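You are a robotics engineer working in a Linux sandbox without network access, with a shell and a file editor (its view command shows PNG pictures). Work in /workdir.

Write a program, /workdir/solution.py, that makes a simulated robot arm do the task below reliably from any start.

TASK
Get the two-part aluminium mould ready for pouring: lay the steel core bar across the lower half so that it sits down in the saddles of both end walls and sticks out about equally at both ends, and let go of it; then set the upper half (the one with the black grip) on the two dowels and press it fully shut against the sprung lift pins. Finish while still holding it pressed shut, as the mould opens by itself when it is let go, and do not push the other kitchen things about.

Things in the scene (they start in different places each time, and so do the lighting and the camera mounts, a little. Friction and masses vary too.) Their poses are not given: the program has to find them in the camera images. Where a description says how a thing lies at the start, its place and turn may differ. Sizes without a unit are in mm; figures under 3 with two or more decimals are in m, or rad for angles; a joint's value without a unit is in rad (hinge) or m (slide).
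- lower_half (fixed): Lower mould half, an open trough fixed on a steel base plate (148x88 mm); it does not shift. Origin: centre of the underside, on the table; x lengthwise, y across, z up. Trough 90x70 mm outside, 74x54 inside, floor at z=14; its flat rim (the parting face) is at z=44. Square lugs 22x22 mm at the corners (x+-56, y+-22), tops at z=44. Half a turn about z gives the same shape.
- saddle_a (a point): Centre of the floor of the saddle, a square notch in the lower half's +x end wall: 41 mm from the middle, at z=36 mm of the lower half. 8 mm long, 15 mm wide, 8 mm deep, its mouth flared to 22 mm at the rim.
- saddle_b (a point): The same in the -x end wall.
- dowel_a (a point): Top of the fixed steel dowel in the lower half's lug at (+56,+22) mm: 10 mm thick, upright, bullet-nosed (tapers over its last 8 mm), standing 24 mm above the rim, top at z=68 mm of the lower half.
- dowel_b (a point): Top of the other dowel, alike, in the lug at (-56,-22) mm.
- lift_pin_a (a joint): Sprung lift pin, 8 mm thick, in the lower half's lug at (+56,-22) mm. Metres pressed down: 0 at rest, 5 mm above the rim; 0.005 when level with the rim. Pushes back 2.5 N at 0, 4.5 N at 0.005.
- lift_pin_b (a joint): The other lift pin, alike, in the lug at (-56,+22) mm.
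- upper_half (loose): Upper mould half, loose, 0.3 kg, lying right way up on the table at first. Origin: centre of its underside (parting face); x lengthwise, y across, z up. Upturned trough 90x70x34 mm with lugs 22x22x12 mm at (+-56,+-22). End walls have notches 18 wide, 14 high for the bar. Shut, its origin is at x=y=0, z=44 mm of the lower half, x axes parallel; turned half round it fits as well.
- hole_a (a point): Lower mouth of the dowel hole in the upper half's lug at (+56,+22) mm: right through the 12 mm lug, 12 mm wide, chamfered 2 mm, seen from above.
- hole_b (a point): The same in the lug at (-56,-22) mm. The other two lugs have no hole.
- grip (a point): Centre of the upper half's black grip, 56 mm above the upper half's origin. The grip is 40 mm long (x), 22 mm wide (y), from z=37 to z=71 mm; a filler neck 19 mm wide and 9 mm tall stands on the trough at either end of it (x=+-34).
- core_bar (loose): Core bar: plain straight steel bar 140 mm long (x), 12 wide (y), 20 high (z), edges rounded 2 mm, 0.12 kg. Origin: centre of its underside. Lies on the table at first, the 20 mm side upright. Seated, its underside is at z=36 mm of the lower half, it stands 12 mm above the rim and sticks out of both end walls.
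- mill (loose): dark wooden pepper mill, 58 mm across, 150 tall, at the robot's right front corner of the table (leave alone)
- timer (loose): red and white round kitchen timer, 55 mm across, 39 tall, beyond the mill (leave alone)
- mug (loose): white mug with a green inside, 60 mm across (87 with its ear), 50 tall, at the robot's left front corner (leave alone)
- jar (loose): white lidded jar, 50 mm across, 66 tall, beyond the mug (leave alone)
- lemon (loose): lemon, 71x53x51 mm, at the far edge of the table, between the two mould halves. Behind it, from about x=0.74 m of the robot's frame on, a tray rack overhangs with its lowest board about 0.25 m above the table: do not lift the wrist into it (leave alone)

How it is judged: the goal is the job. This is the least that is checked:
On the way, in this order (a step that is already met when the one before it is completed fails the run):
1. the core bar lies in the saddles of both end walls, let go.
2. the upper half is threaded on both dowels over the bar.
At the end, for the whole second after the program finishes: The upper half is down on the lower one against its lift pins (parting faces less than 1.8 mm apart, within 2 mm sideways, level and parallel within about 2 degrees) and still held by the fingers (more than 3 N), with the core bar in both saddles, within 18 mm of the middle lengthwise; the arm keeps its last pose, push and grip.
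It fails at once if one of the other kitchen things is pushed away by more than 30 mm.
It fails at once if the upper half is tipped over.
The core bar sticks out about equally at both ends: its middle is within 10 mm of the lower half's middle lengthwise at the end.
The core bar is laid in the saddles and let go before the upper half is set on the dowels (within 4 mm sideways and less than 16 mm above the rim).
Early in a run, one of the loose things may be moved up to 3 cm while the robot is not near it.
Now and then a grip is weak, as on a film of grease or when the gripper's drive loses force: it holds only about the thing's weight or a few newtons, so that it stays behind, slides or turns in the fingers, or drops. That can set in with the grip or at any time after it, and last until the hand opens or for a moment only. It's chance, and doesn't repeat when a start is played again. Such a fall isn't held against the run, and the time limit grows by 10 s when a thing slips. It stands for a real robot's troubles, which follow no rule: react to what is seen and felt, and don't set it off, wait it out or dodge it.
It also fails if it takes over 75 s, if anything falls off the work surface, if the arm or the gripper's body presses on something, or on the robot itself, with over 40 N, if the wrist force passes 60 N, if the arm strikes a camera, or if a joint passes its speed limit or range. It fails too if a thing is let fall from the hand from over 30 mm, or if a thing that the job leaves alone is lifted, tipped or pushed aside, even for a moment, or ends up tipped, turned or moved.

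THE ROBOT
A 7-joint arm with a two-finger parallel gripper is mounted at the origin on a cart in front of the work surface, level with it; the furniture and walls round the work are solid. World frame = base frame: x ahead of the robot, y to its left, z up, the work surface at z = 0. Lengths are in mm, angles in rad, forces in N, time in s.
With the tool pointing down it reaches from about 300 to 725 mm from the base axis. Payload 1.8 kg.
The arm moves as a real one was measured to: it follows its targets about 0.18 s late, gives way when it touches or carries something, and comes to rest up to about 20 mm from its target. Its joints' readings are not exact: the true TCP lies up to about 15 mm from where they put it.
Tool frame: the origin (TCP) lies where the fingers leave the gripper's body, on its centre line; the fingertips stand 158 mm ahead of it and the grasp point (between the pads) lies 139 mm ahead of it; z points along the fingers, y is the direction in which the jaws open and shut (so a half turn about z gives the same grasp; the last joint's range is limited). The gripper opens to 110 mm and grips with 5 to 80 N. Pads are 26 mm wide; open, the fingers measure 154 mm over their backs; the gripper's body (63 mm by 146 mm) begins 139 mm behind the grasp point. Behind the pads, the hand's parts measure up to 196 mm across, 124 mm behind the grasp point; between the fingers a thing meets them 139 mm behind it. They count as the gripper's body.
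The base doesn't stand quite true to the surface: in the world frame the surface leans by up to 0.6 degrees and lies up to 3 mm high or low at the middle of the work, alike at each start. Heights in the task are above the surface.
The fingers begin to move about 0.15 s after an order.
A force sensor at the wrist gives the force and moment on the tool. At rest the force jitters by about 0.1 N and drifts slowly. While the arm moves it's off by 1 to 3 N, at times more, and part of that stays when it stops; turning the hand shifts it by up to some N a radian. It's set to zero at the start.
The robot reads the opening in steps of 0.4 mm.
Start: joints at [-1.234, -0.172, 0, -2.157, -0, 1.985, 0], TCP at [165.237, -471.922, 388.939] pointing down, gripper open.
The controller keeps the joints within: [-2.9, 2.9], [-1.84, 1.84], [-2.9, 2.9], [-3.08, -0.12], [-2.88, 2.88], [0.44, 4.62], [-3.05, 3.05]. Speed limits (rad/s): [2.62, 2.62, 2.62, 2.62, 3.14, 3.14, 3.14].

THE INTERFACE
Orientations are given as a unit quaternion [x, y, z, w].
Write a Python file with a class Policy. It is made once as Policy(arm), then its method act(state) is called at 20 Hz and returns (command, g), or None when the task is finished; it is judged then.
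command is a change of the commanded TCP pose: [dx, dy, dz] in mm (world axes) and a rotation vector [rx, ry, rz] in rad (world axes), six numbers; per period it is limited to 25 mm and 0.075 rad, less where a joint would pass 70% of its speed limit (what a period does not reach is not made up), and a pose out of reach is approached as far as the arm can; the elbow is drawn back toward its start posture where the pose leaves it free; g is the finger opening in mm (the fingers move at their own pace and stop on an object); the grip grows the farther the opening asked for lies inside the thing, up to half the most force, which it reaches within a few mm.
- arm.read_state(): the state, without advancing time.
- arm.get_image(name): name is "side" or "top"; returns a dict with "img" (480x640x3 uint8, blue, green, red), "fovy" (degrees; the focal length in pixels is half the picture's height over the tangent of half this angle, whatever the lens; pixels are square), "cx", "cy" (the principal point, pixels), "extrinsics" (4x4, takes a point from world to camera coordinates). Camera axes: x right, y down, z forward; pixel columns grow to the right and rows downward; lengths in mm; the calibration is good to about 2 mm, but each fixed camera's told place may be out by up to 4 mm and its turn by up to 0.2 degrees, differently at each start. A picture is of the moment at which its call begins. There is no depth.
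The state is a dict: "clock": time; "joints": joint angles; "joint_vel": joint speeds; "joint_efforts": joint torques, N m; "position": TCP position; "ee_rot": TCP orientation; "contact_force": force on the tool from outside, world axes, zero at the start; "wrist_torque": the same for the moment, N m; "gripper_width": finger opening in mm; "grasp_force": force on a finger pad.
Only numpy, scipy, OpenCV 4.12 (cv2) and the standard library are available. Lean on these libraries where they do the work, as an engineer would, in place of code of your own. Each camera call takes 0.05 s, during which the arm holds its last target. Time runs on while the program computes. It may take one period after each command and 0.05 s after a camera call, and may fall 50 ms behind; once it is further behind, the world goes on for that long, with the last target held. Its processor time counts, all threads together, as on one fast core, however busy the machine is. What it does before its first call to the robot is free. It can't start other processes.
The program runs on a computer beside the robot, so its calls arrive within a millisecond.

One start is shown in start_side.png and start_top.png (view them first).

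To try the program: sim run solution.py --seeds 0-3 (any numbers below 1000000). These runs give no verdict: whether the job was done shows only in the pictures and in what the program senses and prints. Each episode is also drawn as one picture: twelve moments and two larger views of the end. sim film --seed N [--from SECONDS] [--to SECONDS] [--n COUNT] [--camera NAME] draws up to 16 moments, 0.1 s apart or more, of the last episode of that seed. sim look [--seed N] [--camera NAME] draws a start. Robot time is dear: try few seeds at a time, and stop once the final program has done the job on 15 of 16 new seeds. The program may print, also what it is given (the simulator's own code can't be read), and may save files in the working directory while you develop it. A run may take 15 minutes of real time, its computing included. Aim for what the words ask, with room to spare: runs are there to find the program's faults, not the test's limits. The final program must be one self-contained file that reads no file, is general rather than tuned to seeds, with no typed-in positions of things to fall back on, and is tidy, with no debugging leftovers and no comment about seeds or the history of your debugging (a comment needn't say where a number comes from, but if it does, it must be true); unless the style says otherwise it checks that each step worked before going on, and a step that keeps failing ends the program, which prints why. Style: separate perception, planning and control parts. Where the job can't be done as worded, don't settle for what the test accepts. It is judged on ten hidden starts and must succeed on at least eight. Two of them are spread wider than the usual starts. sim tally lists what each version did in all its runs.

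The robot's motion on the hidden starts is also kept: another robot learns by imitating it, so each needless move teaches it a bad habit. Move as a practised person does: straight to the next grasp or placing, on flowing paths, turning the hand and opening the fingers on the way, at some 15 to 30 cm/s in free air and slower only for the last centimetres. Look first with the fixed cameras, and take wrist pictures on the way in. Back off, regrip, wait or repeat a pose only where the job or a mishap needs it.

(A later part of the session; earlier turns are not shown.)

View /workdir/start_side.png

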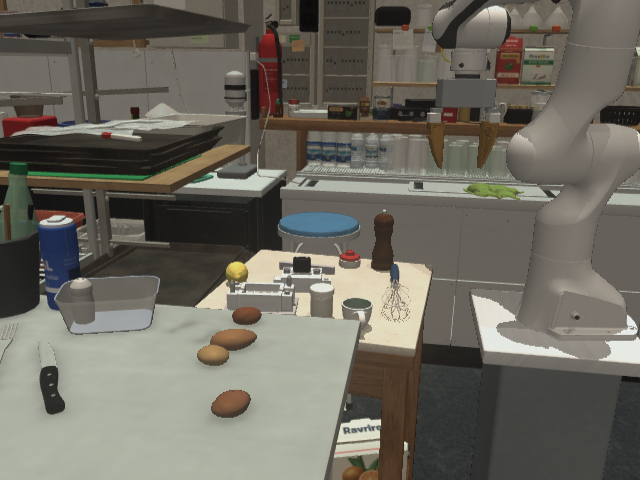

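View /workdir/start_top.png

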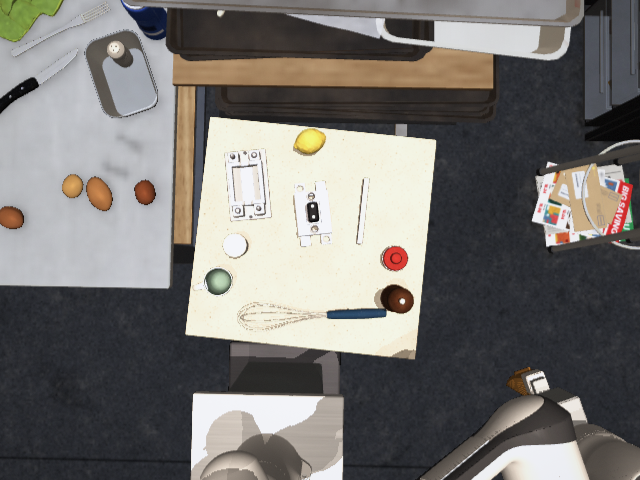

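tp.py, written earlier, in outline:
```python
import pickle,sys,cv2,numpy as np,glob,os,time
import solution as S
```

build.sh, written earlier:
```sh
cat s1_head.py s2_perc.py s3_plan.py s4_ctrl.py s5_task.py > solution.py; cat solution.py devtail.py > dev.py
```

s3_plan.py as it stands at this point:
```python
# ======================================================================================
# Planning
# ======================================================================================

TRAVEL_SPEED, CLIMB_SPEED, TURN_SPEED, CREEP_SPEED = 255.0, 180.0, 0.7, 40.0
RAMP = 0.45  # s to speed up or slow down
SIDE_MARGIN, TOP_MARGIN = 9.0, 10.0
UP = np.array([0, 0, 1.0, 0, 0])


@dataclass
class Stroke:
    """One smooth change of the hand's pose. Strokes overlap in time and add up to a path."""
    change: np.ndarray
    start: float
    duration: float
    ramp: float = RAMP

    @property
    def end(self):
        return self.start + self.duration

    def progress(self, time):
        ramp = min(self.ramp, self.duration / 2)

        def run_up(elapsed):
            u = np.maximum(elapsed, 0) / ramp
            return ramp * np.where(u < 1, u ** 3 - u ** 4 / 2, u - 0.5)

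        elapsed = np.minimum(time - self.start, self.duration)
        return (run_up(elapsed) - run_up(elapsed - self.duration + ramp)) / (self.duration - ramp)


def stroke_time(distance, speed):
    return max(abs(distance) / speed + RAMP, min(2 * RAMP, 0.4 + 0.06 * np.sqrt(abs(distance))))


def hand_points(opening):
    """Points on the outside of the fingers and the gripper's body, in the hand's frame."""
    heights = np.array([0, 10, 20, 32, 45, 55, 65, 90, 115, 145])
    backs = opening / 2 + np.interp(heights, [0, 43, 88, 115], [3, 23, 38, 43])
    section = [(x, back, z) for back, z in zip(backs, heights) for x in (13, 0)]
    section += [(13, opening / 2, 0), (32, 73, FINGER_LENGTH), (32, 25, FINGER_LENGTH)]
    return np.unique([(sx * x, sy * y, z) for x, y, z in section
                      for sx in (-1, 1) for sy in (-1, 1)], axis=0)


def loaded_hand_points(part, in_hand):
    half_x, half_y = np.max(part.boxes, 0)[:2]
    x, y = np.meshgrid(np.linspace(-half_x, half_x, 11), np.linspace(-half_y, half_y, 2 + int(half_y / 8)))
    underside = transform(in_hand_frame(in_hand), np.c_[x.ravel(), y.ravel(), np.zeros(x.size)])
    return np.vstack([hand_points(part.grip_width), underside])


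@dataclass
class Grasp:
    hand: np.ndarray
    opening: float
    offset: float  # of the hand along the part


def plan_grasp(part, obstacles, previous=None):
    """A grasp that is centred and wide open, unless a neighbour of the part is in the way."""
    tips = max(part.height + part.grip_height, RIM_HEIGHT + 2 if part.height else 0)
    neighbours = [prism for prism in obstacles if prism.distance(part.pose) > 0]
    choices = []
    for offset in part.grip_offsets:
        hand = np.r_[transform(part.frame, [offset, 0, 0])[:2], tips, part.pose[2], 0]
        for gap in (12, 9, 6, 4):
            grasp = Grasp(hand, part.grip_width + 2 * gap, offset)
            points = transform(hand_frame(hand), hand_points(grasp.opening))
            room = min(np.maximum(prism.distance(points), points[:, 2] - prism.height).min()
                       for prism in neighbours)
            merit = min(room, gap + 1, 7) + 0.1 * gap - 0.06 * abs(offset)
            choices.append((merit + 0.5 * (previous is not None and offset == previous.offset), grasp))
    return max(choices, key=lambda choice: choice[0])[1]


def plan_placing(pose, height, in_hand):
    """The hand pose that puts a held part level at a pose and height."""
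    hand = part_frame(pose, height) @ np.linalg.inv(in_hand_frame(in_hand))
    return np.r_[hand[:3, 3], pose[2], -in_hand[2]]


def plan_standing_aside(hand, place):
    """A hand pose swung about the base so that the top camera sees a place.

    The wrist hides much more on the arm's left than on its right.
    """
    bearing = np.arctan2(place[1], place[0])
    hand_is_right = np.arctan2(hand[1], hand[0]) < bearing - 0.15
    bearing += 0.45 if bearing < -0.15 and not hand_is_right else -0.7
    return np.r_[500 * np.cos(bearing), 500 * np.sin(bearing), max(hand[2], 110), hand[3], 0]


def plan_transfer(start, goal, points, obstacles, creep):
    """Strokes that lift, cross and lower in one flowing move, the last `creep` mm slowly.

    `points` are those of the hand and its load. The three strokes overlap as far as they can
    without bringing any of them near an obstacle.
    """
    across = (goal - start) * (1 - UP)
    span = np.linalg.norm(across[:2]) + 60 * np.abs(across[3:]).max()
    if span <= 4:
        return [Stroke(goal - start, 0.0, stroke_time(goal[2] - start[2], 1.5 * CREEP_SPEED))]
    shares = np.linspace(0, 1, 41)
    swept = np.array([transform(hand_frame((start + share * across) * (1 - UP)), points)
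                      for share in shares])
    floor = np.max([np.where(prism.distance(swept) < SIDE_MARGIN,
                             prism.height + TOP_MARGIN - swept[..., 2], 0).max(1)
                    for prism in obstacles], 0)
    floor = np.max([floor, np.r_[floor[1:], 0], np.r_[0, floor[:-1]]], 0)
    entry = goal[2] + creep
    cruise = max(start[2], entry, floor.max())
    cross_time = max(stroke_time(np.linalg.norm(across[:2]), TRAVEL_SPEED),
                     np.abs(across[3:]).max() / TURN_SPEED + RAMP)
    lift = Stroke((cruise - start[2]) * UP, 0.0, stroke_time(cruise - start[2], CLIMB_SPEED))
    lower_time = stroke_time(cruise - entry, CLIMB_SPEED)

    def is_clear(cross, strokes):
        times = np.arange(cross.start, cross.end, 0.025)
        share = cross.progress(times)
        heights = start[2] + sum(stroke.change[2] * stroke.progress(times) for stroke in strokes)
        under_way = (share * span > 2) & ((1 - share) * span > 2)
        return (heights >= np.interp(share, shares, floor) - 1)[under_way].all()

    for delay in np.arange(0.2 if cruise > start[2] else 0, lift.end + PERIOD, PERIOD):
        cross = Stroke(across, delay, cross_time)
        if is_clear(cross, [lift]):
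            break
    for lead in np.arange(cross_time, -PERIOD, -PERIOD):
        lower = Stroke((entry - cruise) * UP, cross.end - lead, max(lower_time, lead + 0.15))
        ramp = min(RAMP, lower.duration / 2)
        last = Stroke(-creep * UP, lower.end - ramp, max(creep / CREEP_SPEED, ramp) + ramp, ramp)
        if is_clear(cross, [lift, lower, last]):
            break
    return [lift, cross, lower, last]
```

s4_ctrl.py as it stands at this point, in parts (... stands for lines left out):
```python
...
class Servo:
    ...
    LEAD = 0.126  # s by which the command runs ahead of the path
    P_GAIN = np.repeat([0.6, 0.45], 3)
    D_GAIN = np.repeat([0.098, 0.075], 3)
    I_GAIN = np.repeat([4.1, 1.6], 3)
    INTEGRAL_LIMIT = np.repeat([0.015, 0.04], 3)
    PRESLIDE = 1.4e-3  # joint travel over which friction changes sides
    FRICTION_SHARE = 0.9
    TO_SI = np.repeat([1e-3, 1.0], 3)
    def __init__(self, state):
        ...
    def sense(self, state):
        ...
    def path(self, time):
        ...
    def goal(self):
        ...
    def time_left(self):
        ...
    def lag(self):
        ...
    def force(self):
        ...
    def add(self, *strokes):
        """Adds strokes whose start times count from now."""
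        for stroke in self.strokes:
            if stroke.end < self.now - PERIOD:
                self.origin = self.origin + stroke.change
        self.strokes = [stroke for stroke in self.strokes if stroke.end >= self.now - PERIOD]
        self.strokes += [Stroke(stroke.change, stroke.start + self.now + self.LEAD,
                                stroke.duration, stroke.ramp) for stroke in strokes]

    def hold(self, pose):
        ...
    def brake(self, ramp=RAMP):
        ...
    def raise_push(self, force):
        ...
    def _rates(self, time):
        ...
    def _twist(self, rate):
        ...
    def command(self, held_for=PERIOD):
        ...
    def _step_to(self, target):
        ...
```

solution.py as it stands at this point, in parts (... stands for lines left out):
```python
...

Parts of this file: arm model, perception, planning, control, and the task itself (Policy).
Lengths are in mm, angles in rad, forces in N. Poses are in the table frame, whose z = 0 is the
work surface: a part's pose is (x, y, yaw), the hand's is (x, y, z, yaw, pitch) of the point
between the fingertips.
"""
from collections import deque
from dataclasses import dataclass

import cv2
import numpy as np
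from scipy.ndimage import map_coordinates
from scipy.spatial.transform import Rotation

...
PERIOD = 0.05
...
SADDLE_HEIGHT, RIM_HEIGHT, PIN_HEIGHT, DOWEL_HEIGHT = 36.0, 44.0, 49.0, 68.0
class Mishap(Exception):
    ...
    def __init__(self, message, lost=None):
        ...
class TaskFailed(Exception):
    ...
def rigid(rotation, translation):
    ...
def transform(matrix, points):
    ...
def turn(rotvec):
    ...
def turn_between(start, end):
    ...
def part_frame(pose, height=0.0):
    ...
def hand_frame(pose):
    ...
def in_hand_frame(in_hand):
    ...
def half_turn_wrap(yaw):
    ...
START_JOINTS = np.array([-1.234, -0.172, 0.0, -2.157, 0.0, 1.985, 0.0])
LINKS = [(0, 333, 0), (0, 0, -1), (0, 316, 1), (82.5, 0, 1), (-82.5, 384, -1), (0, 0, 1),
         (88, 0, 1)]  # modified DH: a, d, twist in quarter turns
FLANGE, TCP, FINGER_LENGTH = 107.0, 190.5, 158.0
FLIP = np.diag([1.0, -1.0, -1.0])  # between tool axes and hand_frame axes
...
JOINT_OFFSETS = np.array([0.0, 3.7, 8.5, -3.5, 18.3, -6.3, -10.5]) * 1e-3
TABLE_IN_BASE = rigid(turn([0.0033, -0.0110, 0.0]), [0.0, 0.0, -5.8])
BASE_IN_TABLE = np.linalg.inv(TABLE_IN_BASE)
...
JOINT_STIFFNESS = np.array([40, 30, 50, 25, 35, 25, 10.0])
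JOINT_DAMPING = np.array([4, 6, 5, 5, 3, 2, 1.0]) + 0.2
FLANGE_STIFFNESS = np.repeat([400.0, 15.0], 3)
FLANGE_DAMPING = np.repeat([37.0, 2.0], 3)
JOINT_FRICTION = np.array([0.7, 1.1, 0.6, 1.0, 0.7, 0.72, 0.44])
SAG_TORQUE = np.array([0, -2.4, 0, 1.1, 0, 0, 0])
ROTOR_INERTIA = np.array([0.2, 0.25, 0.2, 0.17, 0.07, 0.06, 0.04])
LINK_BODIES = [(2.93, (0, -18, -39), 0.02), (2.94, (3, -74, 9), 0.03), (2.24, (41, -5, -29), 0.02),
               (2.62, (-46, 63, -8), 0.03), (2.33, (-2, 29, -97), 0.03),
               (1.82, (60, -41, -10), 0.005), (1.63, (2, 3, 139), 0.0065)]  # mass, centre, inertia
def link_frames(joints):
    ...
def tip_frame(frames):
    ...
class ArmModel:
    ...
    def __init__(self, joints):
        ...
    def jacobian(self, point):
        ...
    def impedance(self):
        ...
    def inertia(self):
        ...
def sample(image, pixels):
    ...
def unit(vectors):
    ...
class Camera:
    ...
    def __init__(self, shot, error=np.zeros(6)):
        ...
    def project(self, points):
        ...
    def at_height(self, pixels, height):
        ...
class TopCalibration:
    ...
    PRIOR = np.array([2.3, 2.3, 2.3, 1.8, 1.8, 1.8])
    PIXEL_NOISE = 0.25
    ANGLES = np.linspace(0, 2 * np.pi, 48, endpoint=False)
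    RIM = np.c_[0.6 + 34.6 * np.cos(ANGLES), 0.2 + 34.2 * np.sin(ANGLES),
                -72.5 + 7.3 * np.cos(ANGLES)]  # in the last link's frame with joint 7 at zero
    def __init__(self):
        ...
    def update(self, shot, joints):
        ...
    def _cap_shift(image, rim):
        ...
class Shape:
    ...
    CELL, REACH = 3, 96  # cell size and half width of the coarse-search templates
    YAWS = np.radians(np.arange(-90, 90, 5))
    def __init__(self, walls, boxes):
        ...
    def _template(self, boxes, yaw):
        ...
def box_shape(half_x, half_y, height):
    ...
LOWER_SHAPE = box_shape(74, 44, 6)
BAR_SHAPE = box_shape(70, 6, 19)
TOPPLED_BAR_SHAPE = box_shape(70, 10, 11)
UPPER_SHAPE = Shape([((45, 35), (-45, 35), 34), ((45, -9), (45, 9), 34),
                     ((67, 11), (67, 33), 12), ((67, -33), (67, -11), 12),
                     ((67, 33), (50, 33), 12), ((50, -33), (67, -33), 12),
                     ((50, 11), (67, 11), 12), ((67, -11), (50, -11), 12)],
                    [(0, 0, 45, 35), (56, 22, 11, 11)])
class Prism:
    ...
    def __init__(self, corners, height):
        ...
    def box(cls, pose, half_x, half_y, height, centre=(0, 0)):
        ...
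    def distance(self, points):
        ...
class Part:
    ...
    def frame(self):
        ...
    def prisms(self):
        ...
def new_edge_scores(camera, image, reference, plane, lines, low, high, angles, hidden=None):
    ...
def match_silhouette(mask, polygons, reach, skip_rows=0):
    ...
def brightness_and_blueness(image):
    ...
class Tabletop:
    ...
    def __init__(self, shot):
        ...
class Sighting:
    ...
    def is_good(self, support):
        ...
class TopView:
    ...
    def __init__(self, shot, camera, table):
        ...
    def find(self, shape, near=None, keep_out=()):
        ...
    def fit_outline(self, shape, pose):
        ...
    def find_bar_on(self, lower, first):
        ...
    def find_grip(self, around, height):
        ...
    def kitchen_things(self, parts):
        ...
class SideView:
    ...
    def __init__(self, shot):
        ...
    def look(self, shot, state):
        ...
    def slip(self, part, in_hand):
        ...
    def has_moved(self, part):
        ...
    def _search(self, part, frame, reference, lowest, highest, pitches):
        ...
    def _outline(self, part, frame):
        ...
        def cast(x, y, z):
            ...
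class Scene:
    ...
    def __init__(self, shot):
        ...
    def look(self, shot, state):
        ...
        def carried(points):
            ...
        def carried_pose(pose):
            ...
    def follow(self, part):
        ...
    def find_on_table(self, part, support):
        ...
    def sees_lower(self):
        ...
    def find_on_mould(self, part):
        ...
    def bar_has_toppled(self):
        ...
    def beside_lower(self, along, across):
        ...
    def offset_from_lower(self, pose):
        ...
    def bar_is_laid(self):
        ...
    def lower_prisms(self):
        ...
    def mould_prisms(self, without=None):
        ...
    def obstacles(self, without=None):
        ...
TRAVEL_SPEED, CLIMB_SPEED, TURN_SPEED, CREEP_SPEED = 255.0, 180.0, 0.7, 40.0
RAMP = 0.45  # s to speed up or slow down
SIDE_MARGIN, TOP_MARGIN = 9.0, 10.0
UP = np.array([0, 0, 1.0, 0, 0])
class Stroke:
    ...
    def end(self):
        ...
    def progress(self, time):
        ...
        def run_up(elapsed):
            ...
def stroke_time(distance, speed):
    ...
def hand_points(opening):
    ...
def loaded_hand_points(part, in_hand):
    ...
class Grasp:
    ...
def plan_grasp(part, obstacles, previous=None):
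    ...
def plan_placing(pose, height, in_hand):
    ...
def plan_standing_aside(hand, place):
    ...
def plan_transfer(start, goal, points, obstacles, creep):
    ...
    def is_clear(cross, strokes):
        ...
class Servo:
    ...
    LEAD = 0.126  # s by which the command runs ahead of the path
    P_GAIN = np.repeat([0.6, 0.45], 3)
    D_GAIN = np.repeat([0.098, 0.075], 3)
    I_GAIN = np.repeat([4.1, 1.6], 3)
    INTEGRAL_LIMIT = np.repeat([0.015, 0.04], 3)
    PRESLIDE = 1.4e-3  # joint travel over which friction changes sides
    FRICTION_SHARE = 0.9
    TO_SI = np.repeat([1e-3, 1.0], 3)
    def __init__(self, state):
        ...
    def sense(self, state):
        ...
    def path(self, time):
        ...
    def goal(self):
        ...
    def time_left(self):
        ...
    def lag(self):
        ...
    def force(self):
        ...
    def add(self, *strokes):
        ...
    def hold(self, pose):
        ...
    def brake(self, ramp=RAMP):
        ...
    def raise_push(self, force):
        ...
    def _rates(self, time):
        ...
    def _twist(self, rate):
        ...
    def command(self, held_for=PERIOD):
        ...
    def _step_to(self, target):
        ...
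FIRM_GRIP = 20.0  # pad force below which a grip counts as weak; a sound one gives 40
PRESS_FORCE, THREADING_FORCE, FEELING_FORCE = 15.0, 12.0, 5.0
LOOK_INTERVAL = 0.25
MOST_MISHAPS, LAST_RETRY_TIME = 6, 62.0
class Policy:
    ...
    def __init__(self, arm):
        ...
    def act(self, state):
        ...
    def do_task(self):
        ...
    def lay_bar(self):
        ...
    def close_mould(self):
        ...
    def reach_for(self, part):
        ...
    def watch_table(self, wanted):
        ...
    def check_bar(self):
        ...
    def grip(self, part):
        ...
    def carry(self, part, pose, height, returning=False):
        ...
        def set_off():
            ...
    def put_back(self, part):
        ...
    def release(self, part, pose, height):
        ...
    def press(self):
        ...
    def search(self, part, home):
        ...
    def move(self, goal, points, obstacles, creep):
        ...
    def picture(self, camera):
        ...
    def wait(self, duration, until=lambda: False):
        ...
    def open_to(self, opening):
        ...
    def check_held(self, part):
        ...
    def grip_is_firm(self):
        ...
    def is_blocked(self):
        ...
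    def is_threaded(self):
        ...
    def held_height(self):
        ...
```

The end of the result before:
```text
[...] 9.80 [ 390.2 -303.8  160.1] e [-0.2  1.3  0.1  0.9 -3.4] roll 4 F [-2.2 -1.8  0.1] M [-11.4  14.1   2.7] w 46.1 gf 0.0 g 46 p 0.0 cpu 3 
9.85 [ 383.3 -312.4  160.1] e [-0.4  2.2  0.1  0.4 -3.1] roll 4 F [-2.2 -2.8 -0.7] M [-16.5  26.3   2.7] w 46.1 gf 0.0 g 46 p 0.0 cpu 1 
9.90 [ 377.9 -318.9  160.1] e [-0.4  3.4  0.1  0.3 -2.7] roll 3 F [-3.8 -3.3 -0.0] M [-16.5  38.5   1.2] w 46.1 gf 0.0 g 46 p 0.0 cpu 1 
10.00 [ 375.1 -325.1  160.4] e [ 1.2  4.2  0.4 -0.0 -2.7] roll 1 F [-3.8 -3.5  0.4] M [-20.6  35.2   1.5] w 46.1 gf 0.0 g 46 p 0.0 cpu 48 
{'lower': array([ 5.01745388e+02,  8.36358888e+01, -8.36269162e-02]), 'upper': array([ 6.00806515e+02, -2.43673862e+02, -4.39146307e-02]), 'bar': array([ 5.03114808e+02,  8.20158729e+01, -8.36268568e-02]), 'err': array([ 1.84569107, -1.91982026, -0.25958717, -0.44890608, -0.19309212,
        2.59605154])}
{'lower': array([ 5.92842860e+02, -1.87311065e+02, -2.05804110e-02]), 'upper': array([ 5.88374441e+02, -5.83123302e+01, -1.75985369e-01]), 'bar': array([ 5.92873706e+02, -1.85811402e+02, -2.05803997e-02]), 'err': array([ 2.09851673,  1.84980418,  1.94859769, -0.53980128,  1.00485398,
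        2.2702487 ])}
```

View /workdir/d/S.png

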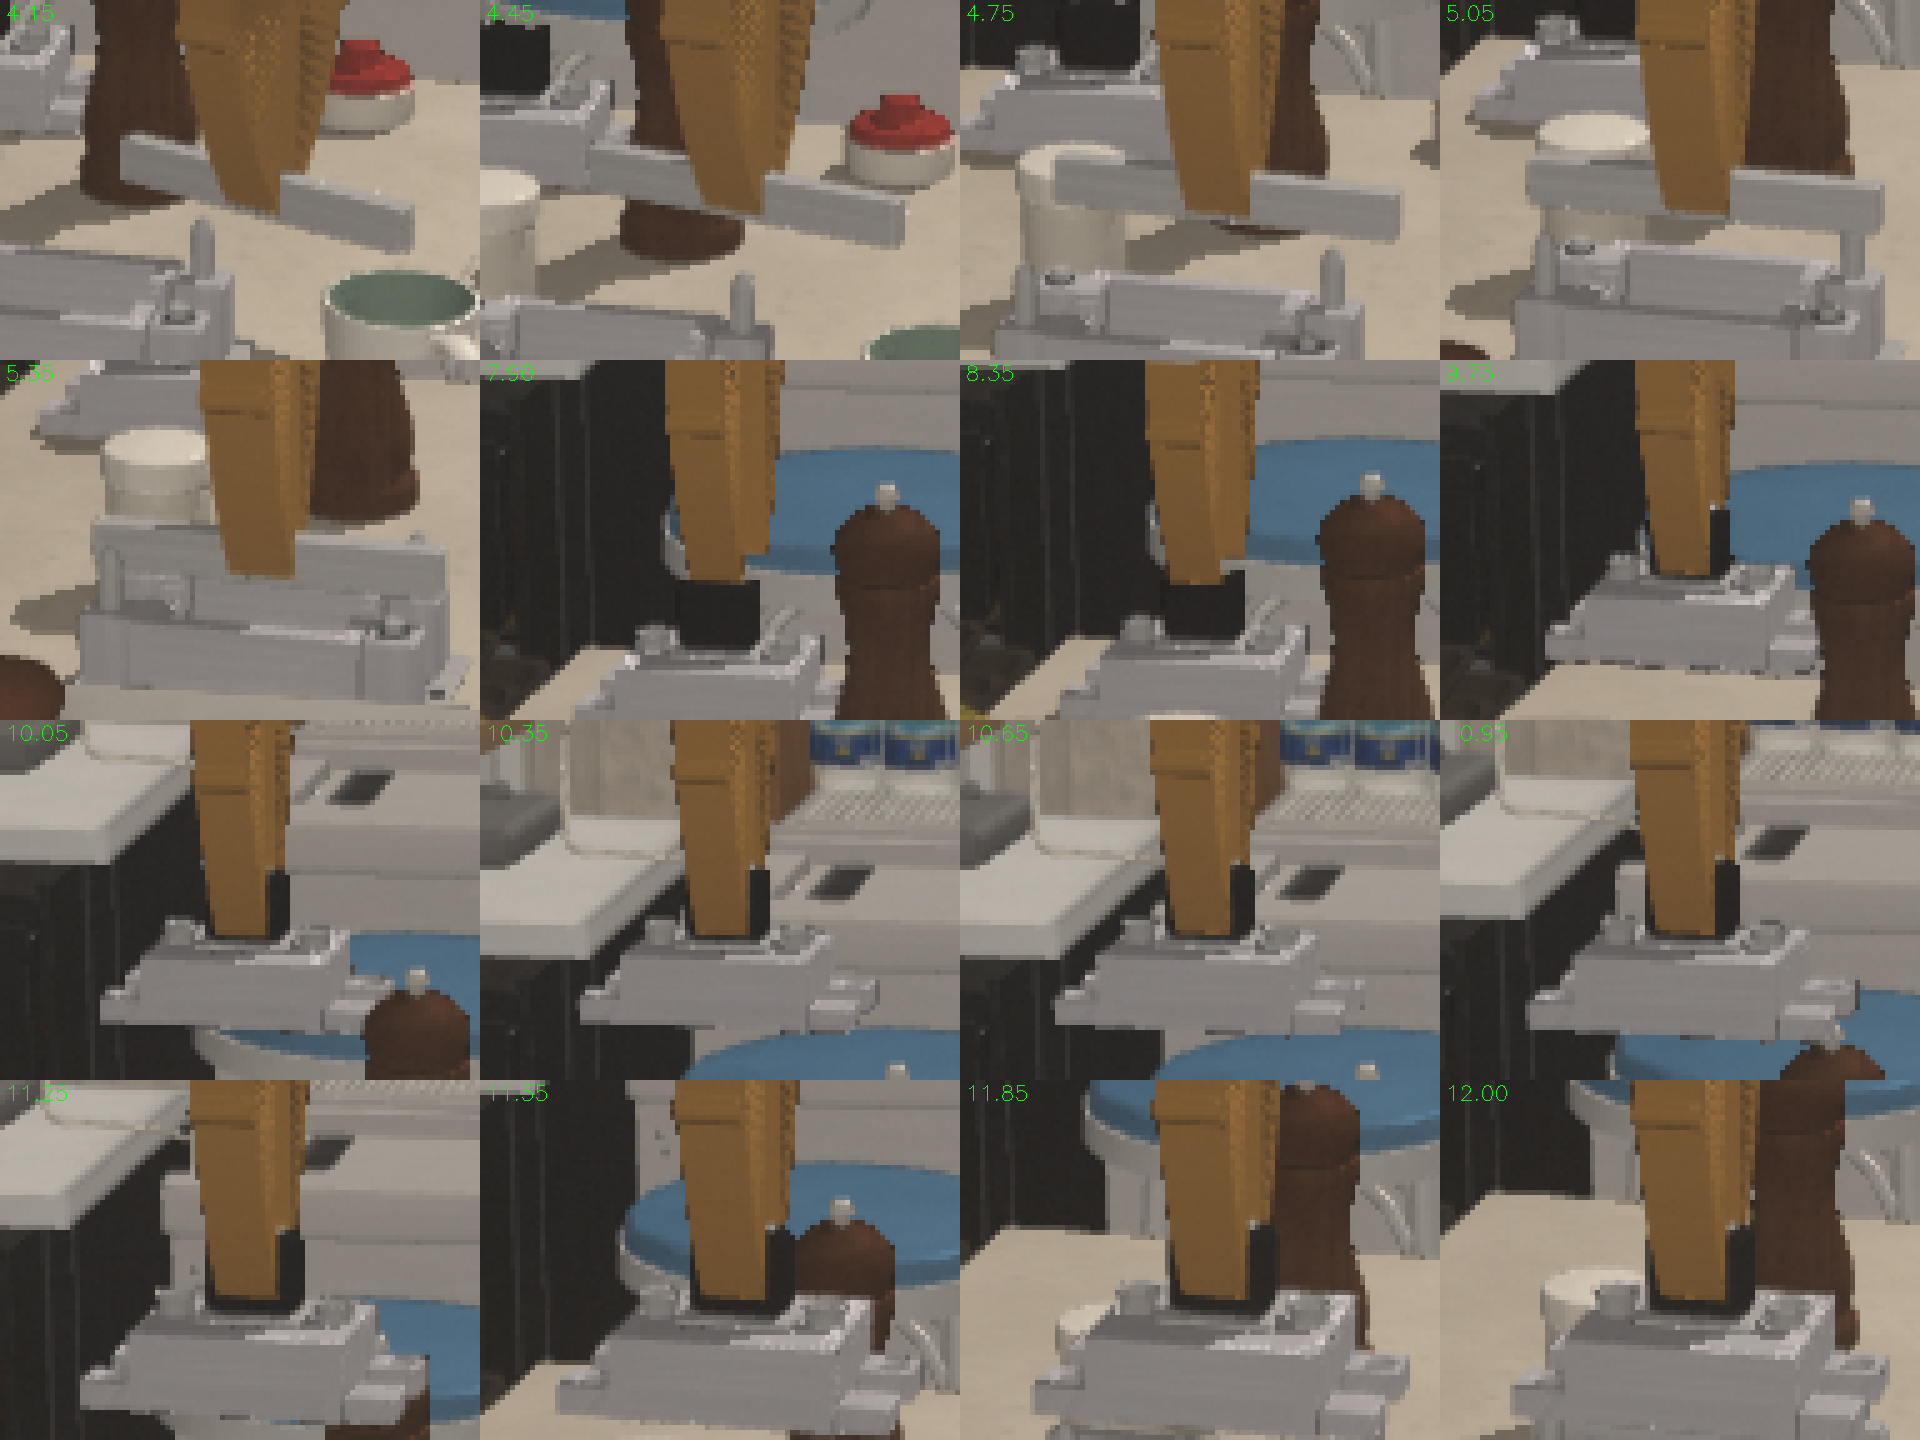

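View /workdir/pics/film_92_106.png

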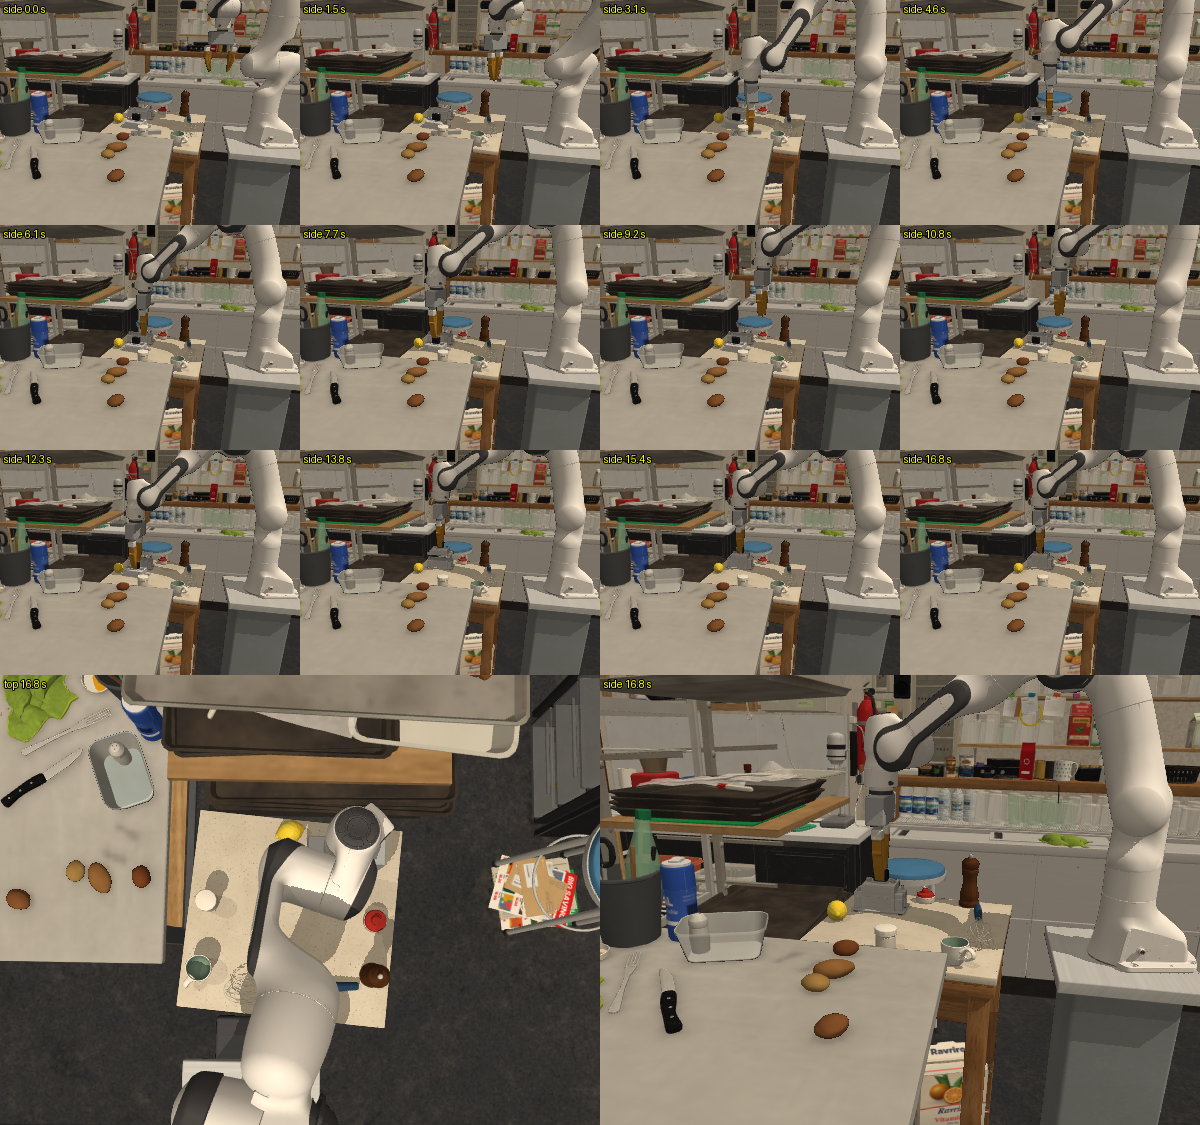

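```bash
cd /workdir && python3 - <<'E'
s=open('s3_plan.py').read()
a=s.index("def plan_transfer(")
s=s[:a].replace("from dataclasses import dataclass","")+'''class Crossing:
    """The level part of a move, bowed sideways by `bow` mm, and the least safe heights along it."""

    def __init__(self, start, goal, bow, points, obstacles):
        across = (goal - start) * (1 - UP)
        length = np.linalg.norm(across[:2])
        self.duration = max(stroke_time(np.hypot(length, 2.4 * bow), TRAVEL_SPEED),
                            np.abs(across[3:]).max() / TURN_SPEED + RAMP)
        self.strokes = [Stroke(across, 0.0, self.duration)]
        if bow:
            aside, half = np.r_[-across[1], across[0], 0, 0, 0] * bow / length, self.duration / 2
            self.strokes += [Stroke(aside, 0.0, half), Stroke(-aside, half, half)]
        times = np.linspace(0, self.duration, 49)
        self.poses = start * (1 - UP) + travel(self.strokes, times)
        swept = np.array([transform(hand_frame(pose), points) for pose in self.poses])
        floor = np.max([np.where(prism.distance(swept) < SIDE_MARGIN,
                                 prism.height + TOP_MARGIN - swept[..., 2], 0).max(1)
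                        for prism in obstacles], 0)
        floor = np.max([floor, np.r_[floor[1:], 0], np.r_[0, floor[:-1]]], 0)
        self.highest = floor.max()
        self.times = np.arange(0, self.duration, 0.025)
        share = self.strokes[0].progress(self.times)
        under_way = np.minimum(share, 1 - share) * level_span(across) > 2
        self.floor = np.interp(self.times, times, floor) * under_way

    def is_in_reach(self):
        reach = np.linalg.norm(self.poses[:, :2], axis=1)
        return reach.min() > 330 and reach.max() < 700 and self.poses[:, 0].max() < RACK_LIMIT


def level_span(change):
    return np.linalg.norm(change[:2]) + 60 * np.abs(change[3:]).max()


def plan_crossing(start, goal, points, obstacles):
    """Straight across, or round something tall if that spares a high climb."""
    straight = Crossing(start, goal, 0, points, obstacles)
    low_enough = max(start[2], goal[2], 130)
    if straight.highest > low_enough and np.linalg.norm((goal - start)[:2]) > 150:
        for bow in (40, -40, 80, -80):
            bowed = Crossing(start, goal, bow, points, obstacles)
            if bowed.highest <= low_enough and bowed.is_in_reach():
                return bowed
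    return straight


def plan_transfer(start, goal, points, obstacles, creep):
    """Strokes that lift, cross and lower in one flowing move, the last `creep` mm slowly.

    `points` are those of the hand and its load. The strokes overlap as far as they can without
    bringing any of these near an obstacle.
    """
    if level_span(goal - start) <= 4:
        return [Stroke(goal - start, 0.0, stroke_time(goal[2] - start[2], 1.5 * CREEP_SPEED))]
    crossing = plan_crossing(start, goal, points, obstacles)
    entry = goal[2] + creep
    cruise = max(start[2], entry, crossing.highest)
    lift = Stroke((cruise - start[2]) * UP, 0.0, stroke_time(cruise - start[2], CLIMB_SPEED))
    lower_time = stroke_time(cruise - entry, CLIMB_SPEED)

    def is_clear(*strokes):
        return (start[2] + travel(strokes, delay + crossing.times)[:, 2] >= crossing.floor - 1).all()

    for delay in np.arange(0.2 if cruise > start[2] else 0, lift.end + PERIOD, PERIOD):
        if is_clear(lift):
            break
    for lead in np.arange(crossing.duration, -PERIOD, -PERIOD):
        lower = Stroke((entry - cruise) * UP, delay + crossing.duration - lead,
                       max(lower_time, lead + 0.15))
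        ramp = min(RAMP, lower.duration / 2)
        last = Stroke(-creep * UP, lower.end - ramp, max(creep / CREEP_SPEED, ramp) + ramp, ramp)
        if is_clear(lift, lower, last):
            break
    return [lift, lower, last] + [stroke.delayed(delay) for stroke in crossing.strokes]


'''
s=s.replace('''    def progress(self, time):''','''    def delayed(self, time):
        return Stroke(self.change, self.start + time, self.duration, self.ramp)

    def progress(self, time):''')
s=s.replace('''def stroke_time(''','''def travel(strokes, times):
    return sum(np.outer(stroke.progress(times), stroke.change) for stroke in strokes)


def stroke_time(''')
s=s.replace("SIDE_MARGIN, TOP_MARGIN = 9.0, 10.0\n","SIDE_MARGIN, TOP_MARGIN = 9.0, 10.0\nRACK_LIMIT = 660.0  # farthest x of a detour, which keeps the wrist clear of the tray rack\n")
open('s3_plan.py','w').write(s)
s=open('s4_ctrl.py').read()
s=s.replace('''        self.strokes += [Stroke(stroke.change, stroke.start + self.now + self.LEAD,
                                stroke.duration, stroke.ramp) for stroke in strokes]''','''        self.strokes += [stroke.delayed(self.now + self.LEAD) for stroke in strokes]''')
open('s4_ctrl.py','w').write(s)
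E
sh build.sh; cat > tpl.py <<'E'
from tp import *
def run(a,b,pts,obs,creep):
    t=time.process_time();st=S.plan_transfer(a,b,pts,obs,creep);t=time.process_time()-t
    T=np.arange(0,max(s.end for s in st),.02);P=a+S.travel(st,T)
    W=np.array([S.transform(S.hand_frame(p),pts) for p in P])
    cl=min(np.maximum(o.distance(W),W[...,2]-o.height).min() for o in sc.things)
    return '%.1fs z%3.0f v%3.0f %s cl%3.0f %2.0fms |'%(T[-1],P[:,2].max(),np.linalg.norm(np.diff(P[:,:3],axis=0),axis=1).max()*50,'BOW' if len(st)>4 else '   ',cl,t*1e3)
for k,c in shots():
    sc=S.Scene(c);h=np.array([165,-472,235,-1.234,0]);o=[]
    for p,z in((sc.bar,36),(sc.upper,49)):
        g=S.plan_grasp(p,sc.obstacles(without=p));o.append(run(h,g.hand,S.hand_points(g.opening),sc.obstacles(),16))
        ih=np.array([-g.offset,-p.grip_height,0]);h=S.plan_placing(sc.lower,z-3,ih)
        o.append(run(g.hand,h,S.loaded_hand_points(p,ih),sc.obstacles(without=p),20));p.pose,p.height=sc.lower,z
    print('%3d'%k,*o)
E
OMP_NUM_THREADS=1 python3 tpl.py
```

```text
  0 3.1s z235 v309     cl 13  6ms | 2.2s z 83 v278     cl 48  6ms | 2.6s z 81 v255     cl 71  6ms | 2.5s z119 v278     cl 20  7ms |
  1 3.3s z235 v312     cl 15  6ms | 2.3s z 83 v218     cl 40  5ms | 2.7s z 81 v255     cl 41  6ms | 2.6s z119 v278     cl 24  7ms |
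  2 3.1s z235 v300     cl 11  5ms | 2.2s z 83 v248     cl 40  6ms | 2.6s z 81 v255     cl 50  6ms | 2.5s z119 v278     cl 12  7ms |
  3 3.2s z235 v287     cl 10  5ms | 2.5s z 83 v278     cl 38  6ms | 2.5s z 81 v255     cl 30  5ms | 2.4s z119 v267     cl 11  7ms |
  4 3.3s z235 v301     cl 15  5ms | 2.2s z 83 v259     cl 55  5ms | 2.7s z 81 v255     cl 48  6ms | 2.6s z119 v278     cl 22  7ms |
  5 3.3s z235 v312     cl 14  6ms | 2.2s z 83 v278     cl 36  5ms | 2.6s z 81 v255     cl 31  6ms | 2.6s z119 v259     cl 12  7ms |
  6 2.9s z235 v307     cl 30  5ms | 2.2s z 83 v278     cl 18  5ms | 2.5s z 81 v255     cl 27  5ms | 2.5s z119 v283 BOW cl 28 16ms |
  7 3.0s z235 v312     cl 12  5ms | 2.2s z 83 v191     cl 45  5ms | 2.2s z 81 v255     cl 63  5ms | 2.2s z119 v259     cl 29  6ms |
  8 3.6s z235 v312     cl 15  6ms | 2.2s z 83 v232     cl 39  5ms | 2.6s z 81 v255     cl 41  5ms | 2.5s z119 v267     cl 10  7ms |
  9 3.2s z235 v290     cl 11  5ms | 2.3s z 83 v239     cl 26  5ms | 2.3s z 81 v255     cl 50  5ms | 2.2s z119 v278     cl 22  6ms |
 10 3.2s z235 v312     cl 15  5ms | 2.2s z 83 v249     cl 32  5ms | 2.4s z 81 v255     cl 28  5ms | 2.3s z119 v278     cl 24  6ms |
 11 3.1s z235 v304     cl 15  5ms | 2.3s z 83 v278     cl 40  5ms | 2.8s z 81 v255     cl 89  6ms | 2.7s z119 v278     cl 40  7ms |
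 12 2.8s z235 v307     cl 10  5ms | 2.1s z 83 v267     cl 15  5ms | 2.4s z 81 v255     cl 18  5ms | 2.5s z119 v256     cl 10  7ms |
 13 3.1s z235 v312     cl 14  5ms | 2.2s z 83 v259     cl 68  5ms | 2.6s z 81 v255     cl 41  5ms | 2.5s z119 v278     cl 16  7ms |
 14 3.5s z235 v312     cl  3  6ms | 2.7s z 83 v255     cl  4  6ms | 2.8s z 81 v255     cl 15  6ms | 2.7s z119 v267     cl 10  7ms |
 15 3.0s z235 v301     cl 13  5ms | 2.2s z 83 v256     cl 34  5ms | 2.5s z 81 v255     cl 28  6ms | 2.4s z119 v267     cl 12  7ms |
 16 3.1s z235 v312     cl  5  6ms | 2.4s z 83 v278     cl 10  6ms | 2.8s z 81 v255     cl 53  6ms | 2.8s z119 v278     cl 15  7ms |
 17 3.1s z235 v305     cl 13  6ms | 2.1s z 83 v259     cl 67  5ms | 2.5s z 81 v255     cl 62  6ms | 2.4s z119 v278     cl 22  7ms |
 20 3.2s z235 v284     cl 15  5ms | 2.5s z 83 v278     cl 30  6ms | 2.7s z 81 v255     cl 32  6ms | 2.6s z119 v278     cl 26  7ms |
 21 3.2s z235 v278     cl 12  5ms | 2.4s z 83 v278     cl 18  6ms | 2.6s z 81 v255     cl 52  5ms | 2.5s z119 v278     cl 23  7ms |
 22 3.1s z235 v290     cl 25  5ms | 2.6s z 83 v278     cl 28  6ms | 2.7s z 81 v255     cl 38  6ms | 2.6s z119 v278     cl 18  7ms |
 23 3.5s z235 v312     cl 16  6ms | 2.1s z 83 v267     cl 19  5ms | 2.7s z 81 v255     cl 76  6ms | 2.7s z119 v278     cl 29  7ms |
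100 3.5s z235 v312     cl 16  6ms | 2.5s z 83 v231     cl 26  6ms | 2.7s z 81 v255     cl 14  6ms | 2.6s z119 v278     cl 11  7ms |
101 3.0s z235 v312     cl 16  5ms | 2.3s z 83 v255     cl 53  6ms | 2.5s z 81 v255     cl 40  6ms | 2.4s z119 v278     cl 26  7ms |
102 3.2s z235 v300     cl  8  6ms | 2.6s z 83 v267     cl 10  6ms | 2.8s z 81 v255     cl 54  6ms | 2.8s z119 v278     cl 16  7ms |
103 3.2s z235 v312     cl 16  5ms | 2.4s z 83 v247     cl 28  6ms | 2.4s z 81 v255     cl 79  5ms | 2.3s z119 v278     cl 28  6ms |
104 3.1s z235 v312     cl 14  5ms | 2.4s z 83 v256     cl 11  6ms | 2.9s z 81 v255     cl 66  6ms | 2.8s z119 v278     cl 27  7ms |
105 3.0s z235 v312     cl  7  5ms | 2.6s z 83 v255     cl  9  6ms | 3.1s z 81 v255     cl 15  6ms | 3.0s z119 v278     cl 12  8ms |
106 3.4s z235 v287     cl  6  5ms | 2.6s z 86 v256     cl  9  6ms | 2.2s z 81 v255     cl 61  5ms | 2.1s z119 v267     cl  9  6ms |
107 3.3s z235 v273     cl 14  5ms | 2.1s z 83 v254     cl  9  5ms | 2.6s z 81 v255     cl 43  6ms | 2.5s z119 v278     cl 28  7ms |
108 3.1s z235 v284     cl 15  5ms | 2.2s z 83 v259     cl 44  5ms | 2.5s z 81 v255     cl 51  5ms | 2.4s z119 v278     cl 29  7ms |
109 3.1s z235 v298     cl 12  5ms | 2.4s z 83 v278     cl 31  6ms | 2.6s z 81 v255     cl 30  5ms | 2.5s z119 v267     cl 12  7ms |
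110 3.4s z235 v290     cl 20  5ms | 2.2s z 83 v259     cl 19  5ms | 2.4s z 81 v255     cl 42  5ms | 2.3s z119 v278     cl 30  6ms |
111 3.0s z235 v312     cl 16  5ms | 2.7s z 83 v278     cl  9  6ms | 2.9s z 81 v255     cl 43  6ms | 2.8s z119 v278     cl 12  7ms |
112 3.4s z235 v276     cl 14  6ms | 2.4s z 83 v278     cl 12  6ms | 2.9s z 81 v255     cl 56  6ms | 2.8s z119 v278     cl 18  7ms |
113 3.2s z235 v304     cl 26  5ms | 2.3s z 83 v259     cl 63  5ms | 2.5s z 81 v255     cl 62  5ms | 2.4s z119 v278     cl 40  7ms |
114 3.3s z235 v255     cl 10  4ms | 2.4s z 83 v278     cl 21  6ms | 2.8s z 81 v255     cl 42  6ms | 2.7s z119 v278     cl 36  7ms |
115 3.4s z235 v275     cl 13  5ms | 2.5s z 83 v278     cl  9  6ms | 2.9s z 81 v255     cl 63  6ms | 2.8s z119 v278     cl 11  7ms |
116 3.0s z235 v311     cl 15  5ms | 2.2s z 83 v278     cl 65  5ms | 2.9s z 81 v255     cl 62  6ms | 2.8s z119 v278     cl 27  7ms |
117 3.1s z235 v283     cl 23  5ms | 2.3s z 83 v196     cl  9  5ms | 2.8s z 81 v255     cl 12  6ms | 3.0s z119 v290 BOW cl 12 26ms |
118 3.2s z235 v311     cl 14  5ms | 2.3s z 83 v278     cl 11  5ms | 2.9s z 81 v255     cl 37  6ms | 2.8s z119 v278     cl 27  7ms |
119 2.8s z235 v312     cl 11  5ms | 2.9s z 86 v255     cl 42  6ms | 2.5s z 81 v255     cl 34  5ms | 2.5s z119 v267     cl 12  7ms |
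120 3.3s z235 v271     cl 12  5ms | 2.4s z 83 v278     cl 62  6ms | 2.7s z 81 v255     cl 44  6ms | 2.6s z119 v278     cl 27  7ms |
121 3.2s z235 v290     cl 16  5ms | 2.3s z 83 v256     cl 18  5ms | 2.3s z 81 v255     cl 34  5ms | 2.2s z119 v278     cl 32  6ms |
122 3.4s z235 v312     cl 12  6ms | 2.6s z 83 v255     cl 11  6ms | 2.7s z 81 v255     cl 25  6ms | 2.7s z119 v267     cl 11  7ms |
123 3.1s z235 v312     cl 19  5ms | 2.1s z 83 v259     cl 19  5ms | 2.8s z 81 v255     cl 66  6ms | 2.7s z119 v278     cl 24  7ms |
124 3.3s z235 v292     cl 17  5ms | 2.1s z 83 v267     cl 54  5ms | 2.4s z 81 v255     cl 80  5ms | 2.3s z119 v278     cl 34  7ms |
125 3.0s z235 v312     cl 12  5ms | 2.2s z 83 v259     cl 46  5ms | 2.3s z 81 v255     cl 83  5ms | 2.2s z119 v278     cl 30  6ms |
126 3.1s z235 v304     cl 13  5ms | 2.8s z 83 v186     cl 39  6ms | 2.5s z 81 v255     cl 29  5ms | 2.5s z119 v278     cl 12  7ms |
127 3.4s z235 v312     cl 15  6ms | 2.3s z 83 v278     cl 53  6ms | 2.8s z 81 v255     cl 67  6ms | 2.7s z119 v278     cl 25  7ms |
128 3.4s z235 v281     cl 23  5ms | 2.2s z 83 v269     cl 28  5ms | 2.5s z 81 v255     cl 62  5ms | 2.4s z119 v278     cl 30  7ms |
129 3.1s z235 v311     cl 16  5ms | 2.2s z 83 v278     cl 38  5ms | 2.5s z 81 v255     cl 43  5ms | 2.5s z119 v259     cl 13  6ms |
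130 3.2s z235 v287     cl 12  5ms | 2.5s z 83 v278     cl 25  6ms | 2.8s z 81 v255     cl 39  6ms | 2.8s z119 v259     cl 12  7ms |
131 3.0s z235 v312     cl 15  5ms | 2.3s z 83 v278     cl 33  6ms | 2.9s z 81 v255     cl 84  6ms | 2.8s z119 v278     cl 35  7ms |
```

```bash
cd /workdir && python3 - <<'E'
s=open('s3_plan.py').read()
s=s.replace('''        floor = np.max([np.where(prism.distance(swept) < SIDE_MARGIN,
                                 prism.height + TOP_MARGIN - swept[..., 2], 0).max(1)
''','''        from_ends = np.linalg.norm(self.poses[:, None, :2] - [start[:2], goal[:2]], axis=2).min(1)
        margin = np.interp(from_ends, [30, 120], [NEAR_MARGIN, FAR_MARGIN])[:, None]
        floor = np.max([np.where(prism.distance(swept) < margin,
                                 prism.height + margin - swept[..., 2], 0).max(1)
''')
s=s.replace("SIDE_MARGIN, TOP_MARGIN = 9.0, 10.0","NEAR_MARGIN, FAR_MARGIN = 9.5, 20.0  # room kept round obstacles at a move's ends, and at speed")
s=s.replace("low_enough = max(start[2], goal[2], 130)","low_enough = max(start[2], goal[2], 135)")
open('s3_plan.py','w').write(s)
E
sh build.sh; OMP_NUM_THREADS=1 python3 tpl.py | awk 'NR%2==1 || /BOW/'; sed -i 's/A=A\[18:\]/A=A[:18]/' tp.py;  python3 tp.py >/dev/null
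```

View /workdir/d/T.png

```text
  0 3.2s z235 v312     cl 22  6ms | 2.2s z 83 v279     cl 48  6ms | 2.5s z 82 v255     cl 71  5ms | 2.4s z123 v281     cl 21  7ms |
  2 3.2s z235 v312     cl 25  6ms | 2.2s z 83 v248     cl 40  6ms | 2.5s z 83 v255     cl 51  6ms | 2.4s z123 v282     cl 14  7ms |
  4 3.3s z235 v312     cl 25  6ms | 2.1s z 84 v260     cl 55  5ms | 2.6s z 82 v255     cl 48  6ms | 2.5s z124 v283     cl 25  7ms |
  6 2.9s z235 v312     cl 32  5ms | 2.2s z 84 v279     cl 18  5ms | 2.5s z 82 v255     cl 27  5ms | 2.5s z120 v283 BOW cl 28 17ms |
  8 3.7s z235 v312     cl 25  7ms | 2.1s z 85 v232     cl 39  6ms | 2.5s z 83 v255     cl 42  5ms | 2.4s z124 v271     cl 12  7ms |
 10 3.4s z235 v312     cl 29  6ms | 2.2s z 85 v249     cl 32  5ms | 2.3s z 83 v255     cl 28  5ms | 2.2s z123 v282     cl 24  6ms |
 12 2.9s z235 v307     cl 23  5ms | 2.1s z 83 v267     cl 15  5ms | 2.4s z 83 v255     cl 18  5ms | 2.4s z126 v263     cl 13  6ms |
 14 3.6s z235 v312     cl  3  6ms | 2.6s z 90 v255     cl  4  5ms | 2.7s z 86 v255     cl 20  5ms | 2.6s z127 v274     cl 15  6ms |
 16 3.2s z235 v312     cl  5  6ms | 2.4s z 85 v280     cl 10  6ms | 2.8s z 82 v255     cl 53  6ms | 2.7s z123 v282     cl 17  7ms |
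 20 3.2s z235 v290     cl 22  5ms | 2.5s z 84 v279     cl 30  6ms | 2.6s z 83 v255     cl 32  6ms | 2.5s z124 v282     cl 29  7ms |
 22 3.1s z235 v286     cl 23  5ms | 2.6s z 84 v279     cl 30  6ms | 2.6s z 83 v255     cl 39  6ms | 2.5s z124 v283     cl 20  7ms |
100 3.6s z235 v312     cl 18  7ms | 2.5s z 90 v227     cl 26  6ms | 2.5s z 86 v256     cl 16  6ms | 2.5s z127 v287     cl 18  7ms |
102 3.3s z235 v300     cl  8  6ms | 2.6s z 90 v264     cl 17  6ms | 2.8s z 84 v255     cl 54  6ms | 2.7s z127 v287     cl 20  7ms |
104 3.2s z235 v312     cl 18  6ms | 2.3s z 87 v261     cl 12  6ms | 2.8s z 82 v255     cl 66  6ms | 2.7s z123 v282     cl 28  7ms |
106 3.4s z235 v284     cl  6  5ms | 2.5s z 95 v269     cl  9  6ms | 2.1s z 83 v255     cl 61  5ms | 2.1s z124 v261     cl 12  6ms |
108 3.2s z235 v312     cl 25  6ms | 2.2s z 87 v256     cl 45  5ms | 2.4s z 82 v255     cl 51  5ms | 2.3s z124 v283     cl 32  7ms |
110 3.4s z235 v288     cl 20  6ms | 2.2s z 84 v260     cl 19  7ms | 2.3s z 83 v255     cl 42  6ms | 2.2s z124 v283     cl 30  7ms |
112 3.5s z235 v276     cl 17  6ms | 2.4s z 89 v285     cl 18  6ms | 2.9s z 83 v255     cl 56  6ms | 2.8s z121 v279     cl 18  8ms |
114 3.3s z235 v276     cl 24  5ms | 2.4s z 83 v278     cl 21  6ms | 2.8s z 82 v255     cl 43  6ms | 2.6s z124 v283     cl 36  7ms |
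116 3.1s z235 v312     cl 25  5ms | 2.2s z 86 v280     cl 65  5ms | 2.8s z 82 v255     cl 62  6ms | 2.7s z124 v284     cl 31  7ms |
117 3.1s z235 v280     cl 19  4ms | 2.3s z 85 v196     cl 11  5ms | 2.8s z 86 v262 BOW cl 19  9ms | 2.9s z127 v299 BOW cl 20 28ms |
118 3.3s z235 v311     cl 25  6ms | 2.2s z 84 v279     cl 11  6ms | 2.8s z 82 v255     cl 37  6ms | 2.7s z124 v282     cl 31  7ms |
120 3.3s z235 v285     cl 24  6ms | 2.4s z 91 v276     cl 62  6ms | 2.6s z 84 v255     cl 44  6ms | 2.5s z126 v286     cl 34  7ms |
122 3.4s z235 v312     cl 12  6ms | 2.5s z 88 v255     cl 12  6ms | 2.7s z 82 v255     cl 26  6ms | 2.6s z127 v274     cl 17  7ms |
124 3.3s z235 v296     cl 24  5ms | 2.1s z 83 v267     cl 54  5ms | 2.4s z 82 v255     cl 80  5ms | 2.2s z124 v283     cl 34  6ms |
126 3.1s z235 v312     cl 25  5ms | 2.7s z 86 v192     cl 39  6ms | 2.5s z 85 v256     cl 29  5ms | 2.4s z126 v286     cl 14  7ms |
128 3.4s z235 v278     cl 23  5ms | 2.2s z 82 v269     cl 28  6ms | 2.5s z 84 v255     cl 62  5ms | 2.4s z127 v287     cl 30  7ms |
130 3.2s z235 v302     cl 14  5ms | 2.5s z 84 v279     cl 25  6ms | 2.7s z 83 v255     cl 40  6ms | 2.7s z126 v263     cl 13  7ms |
```

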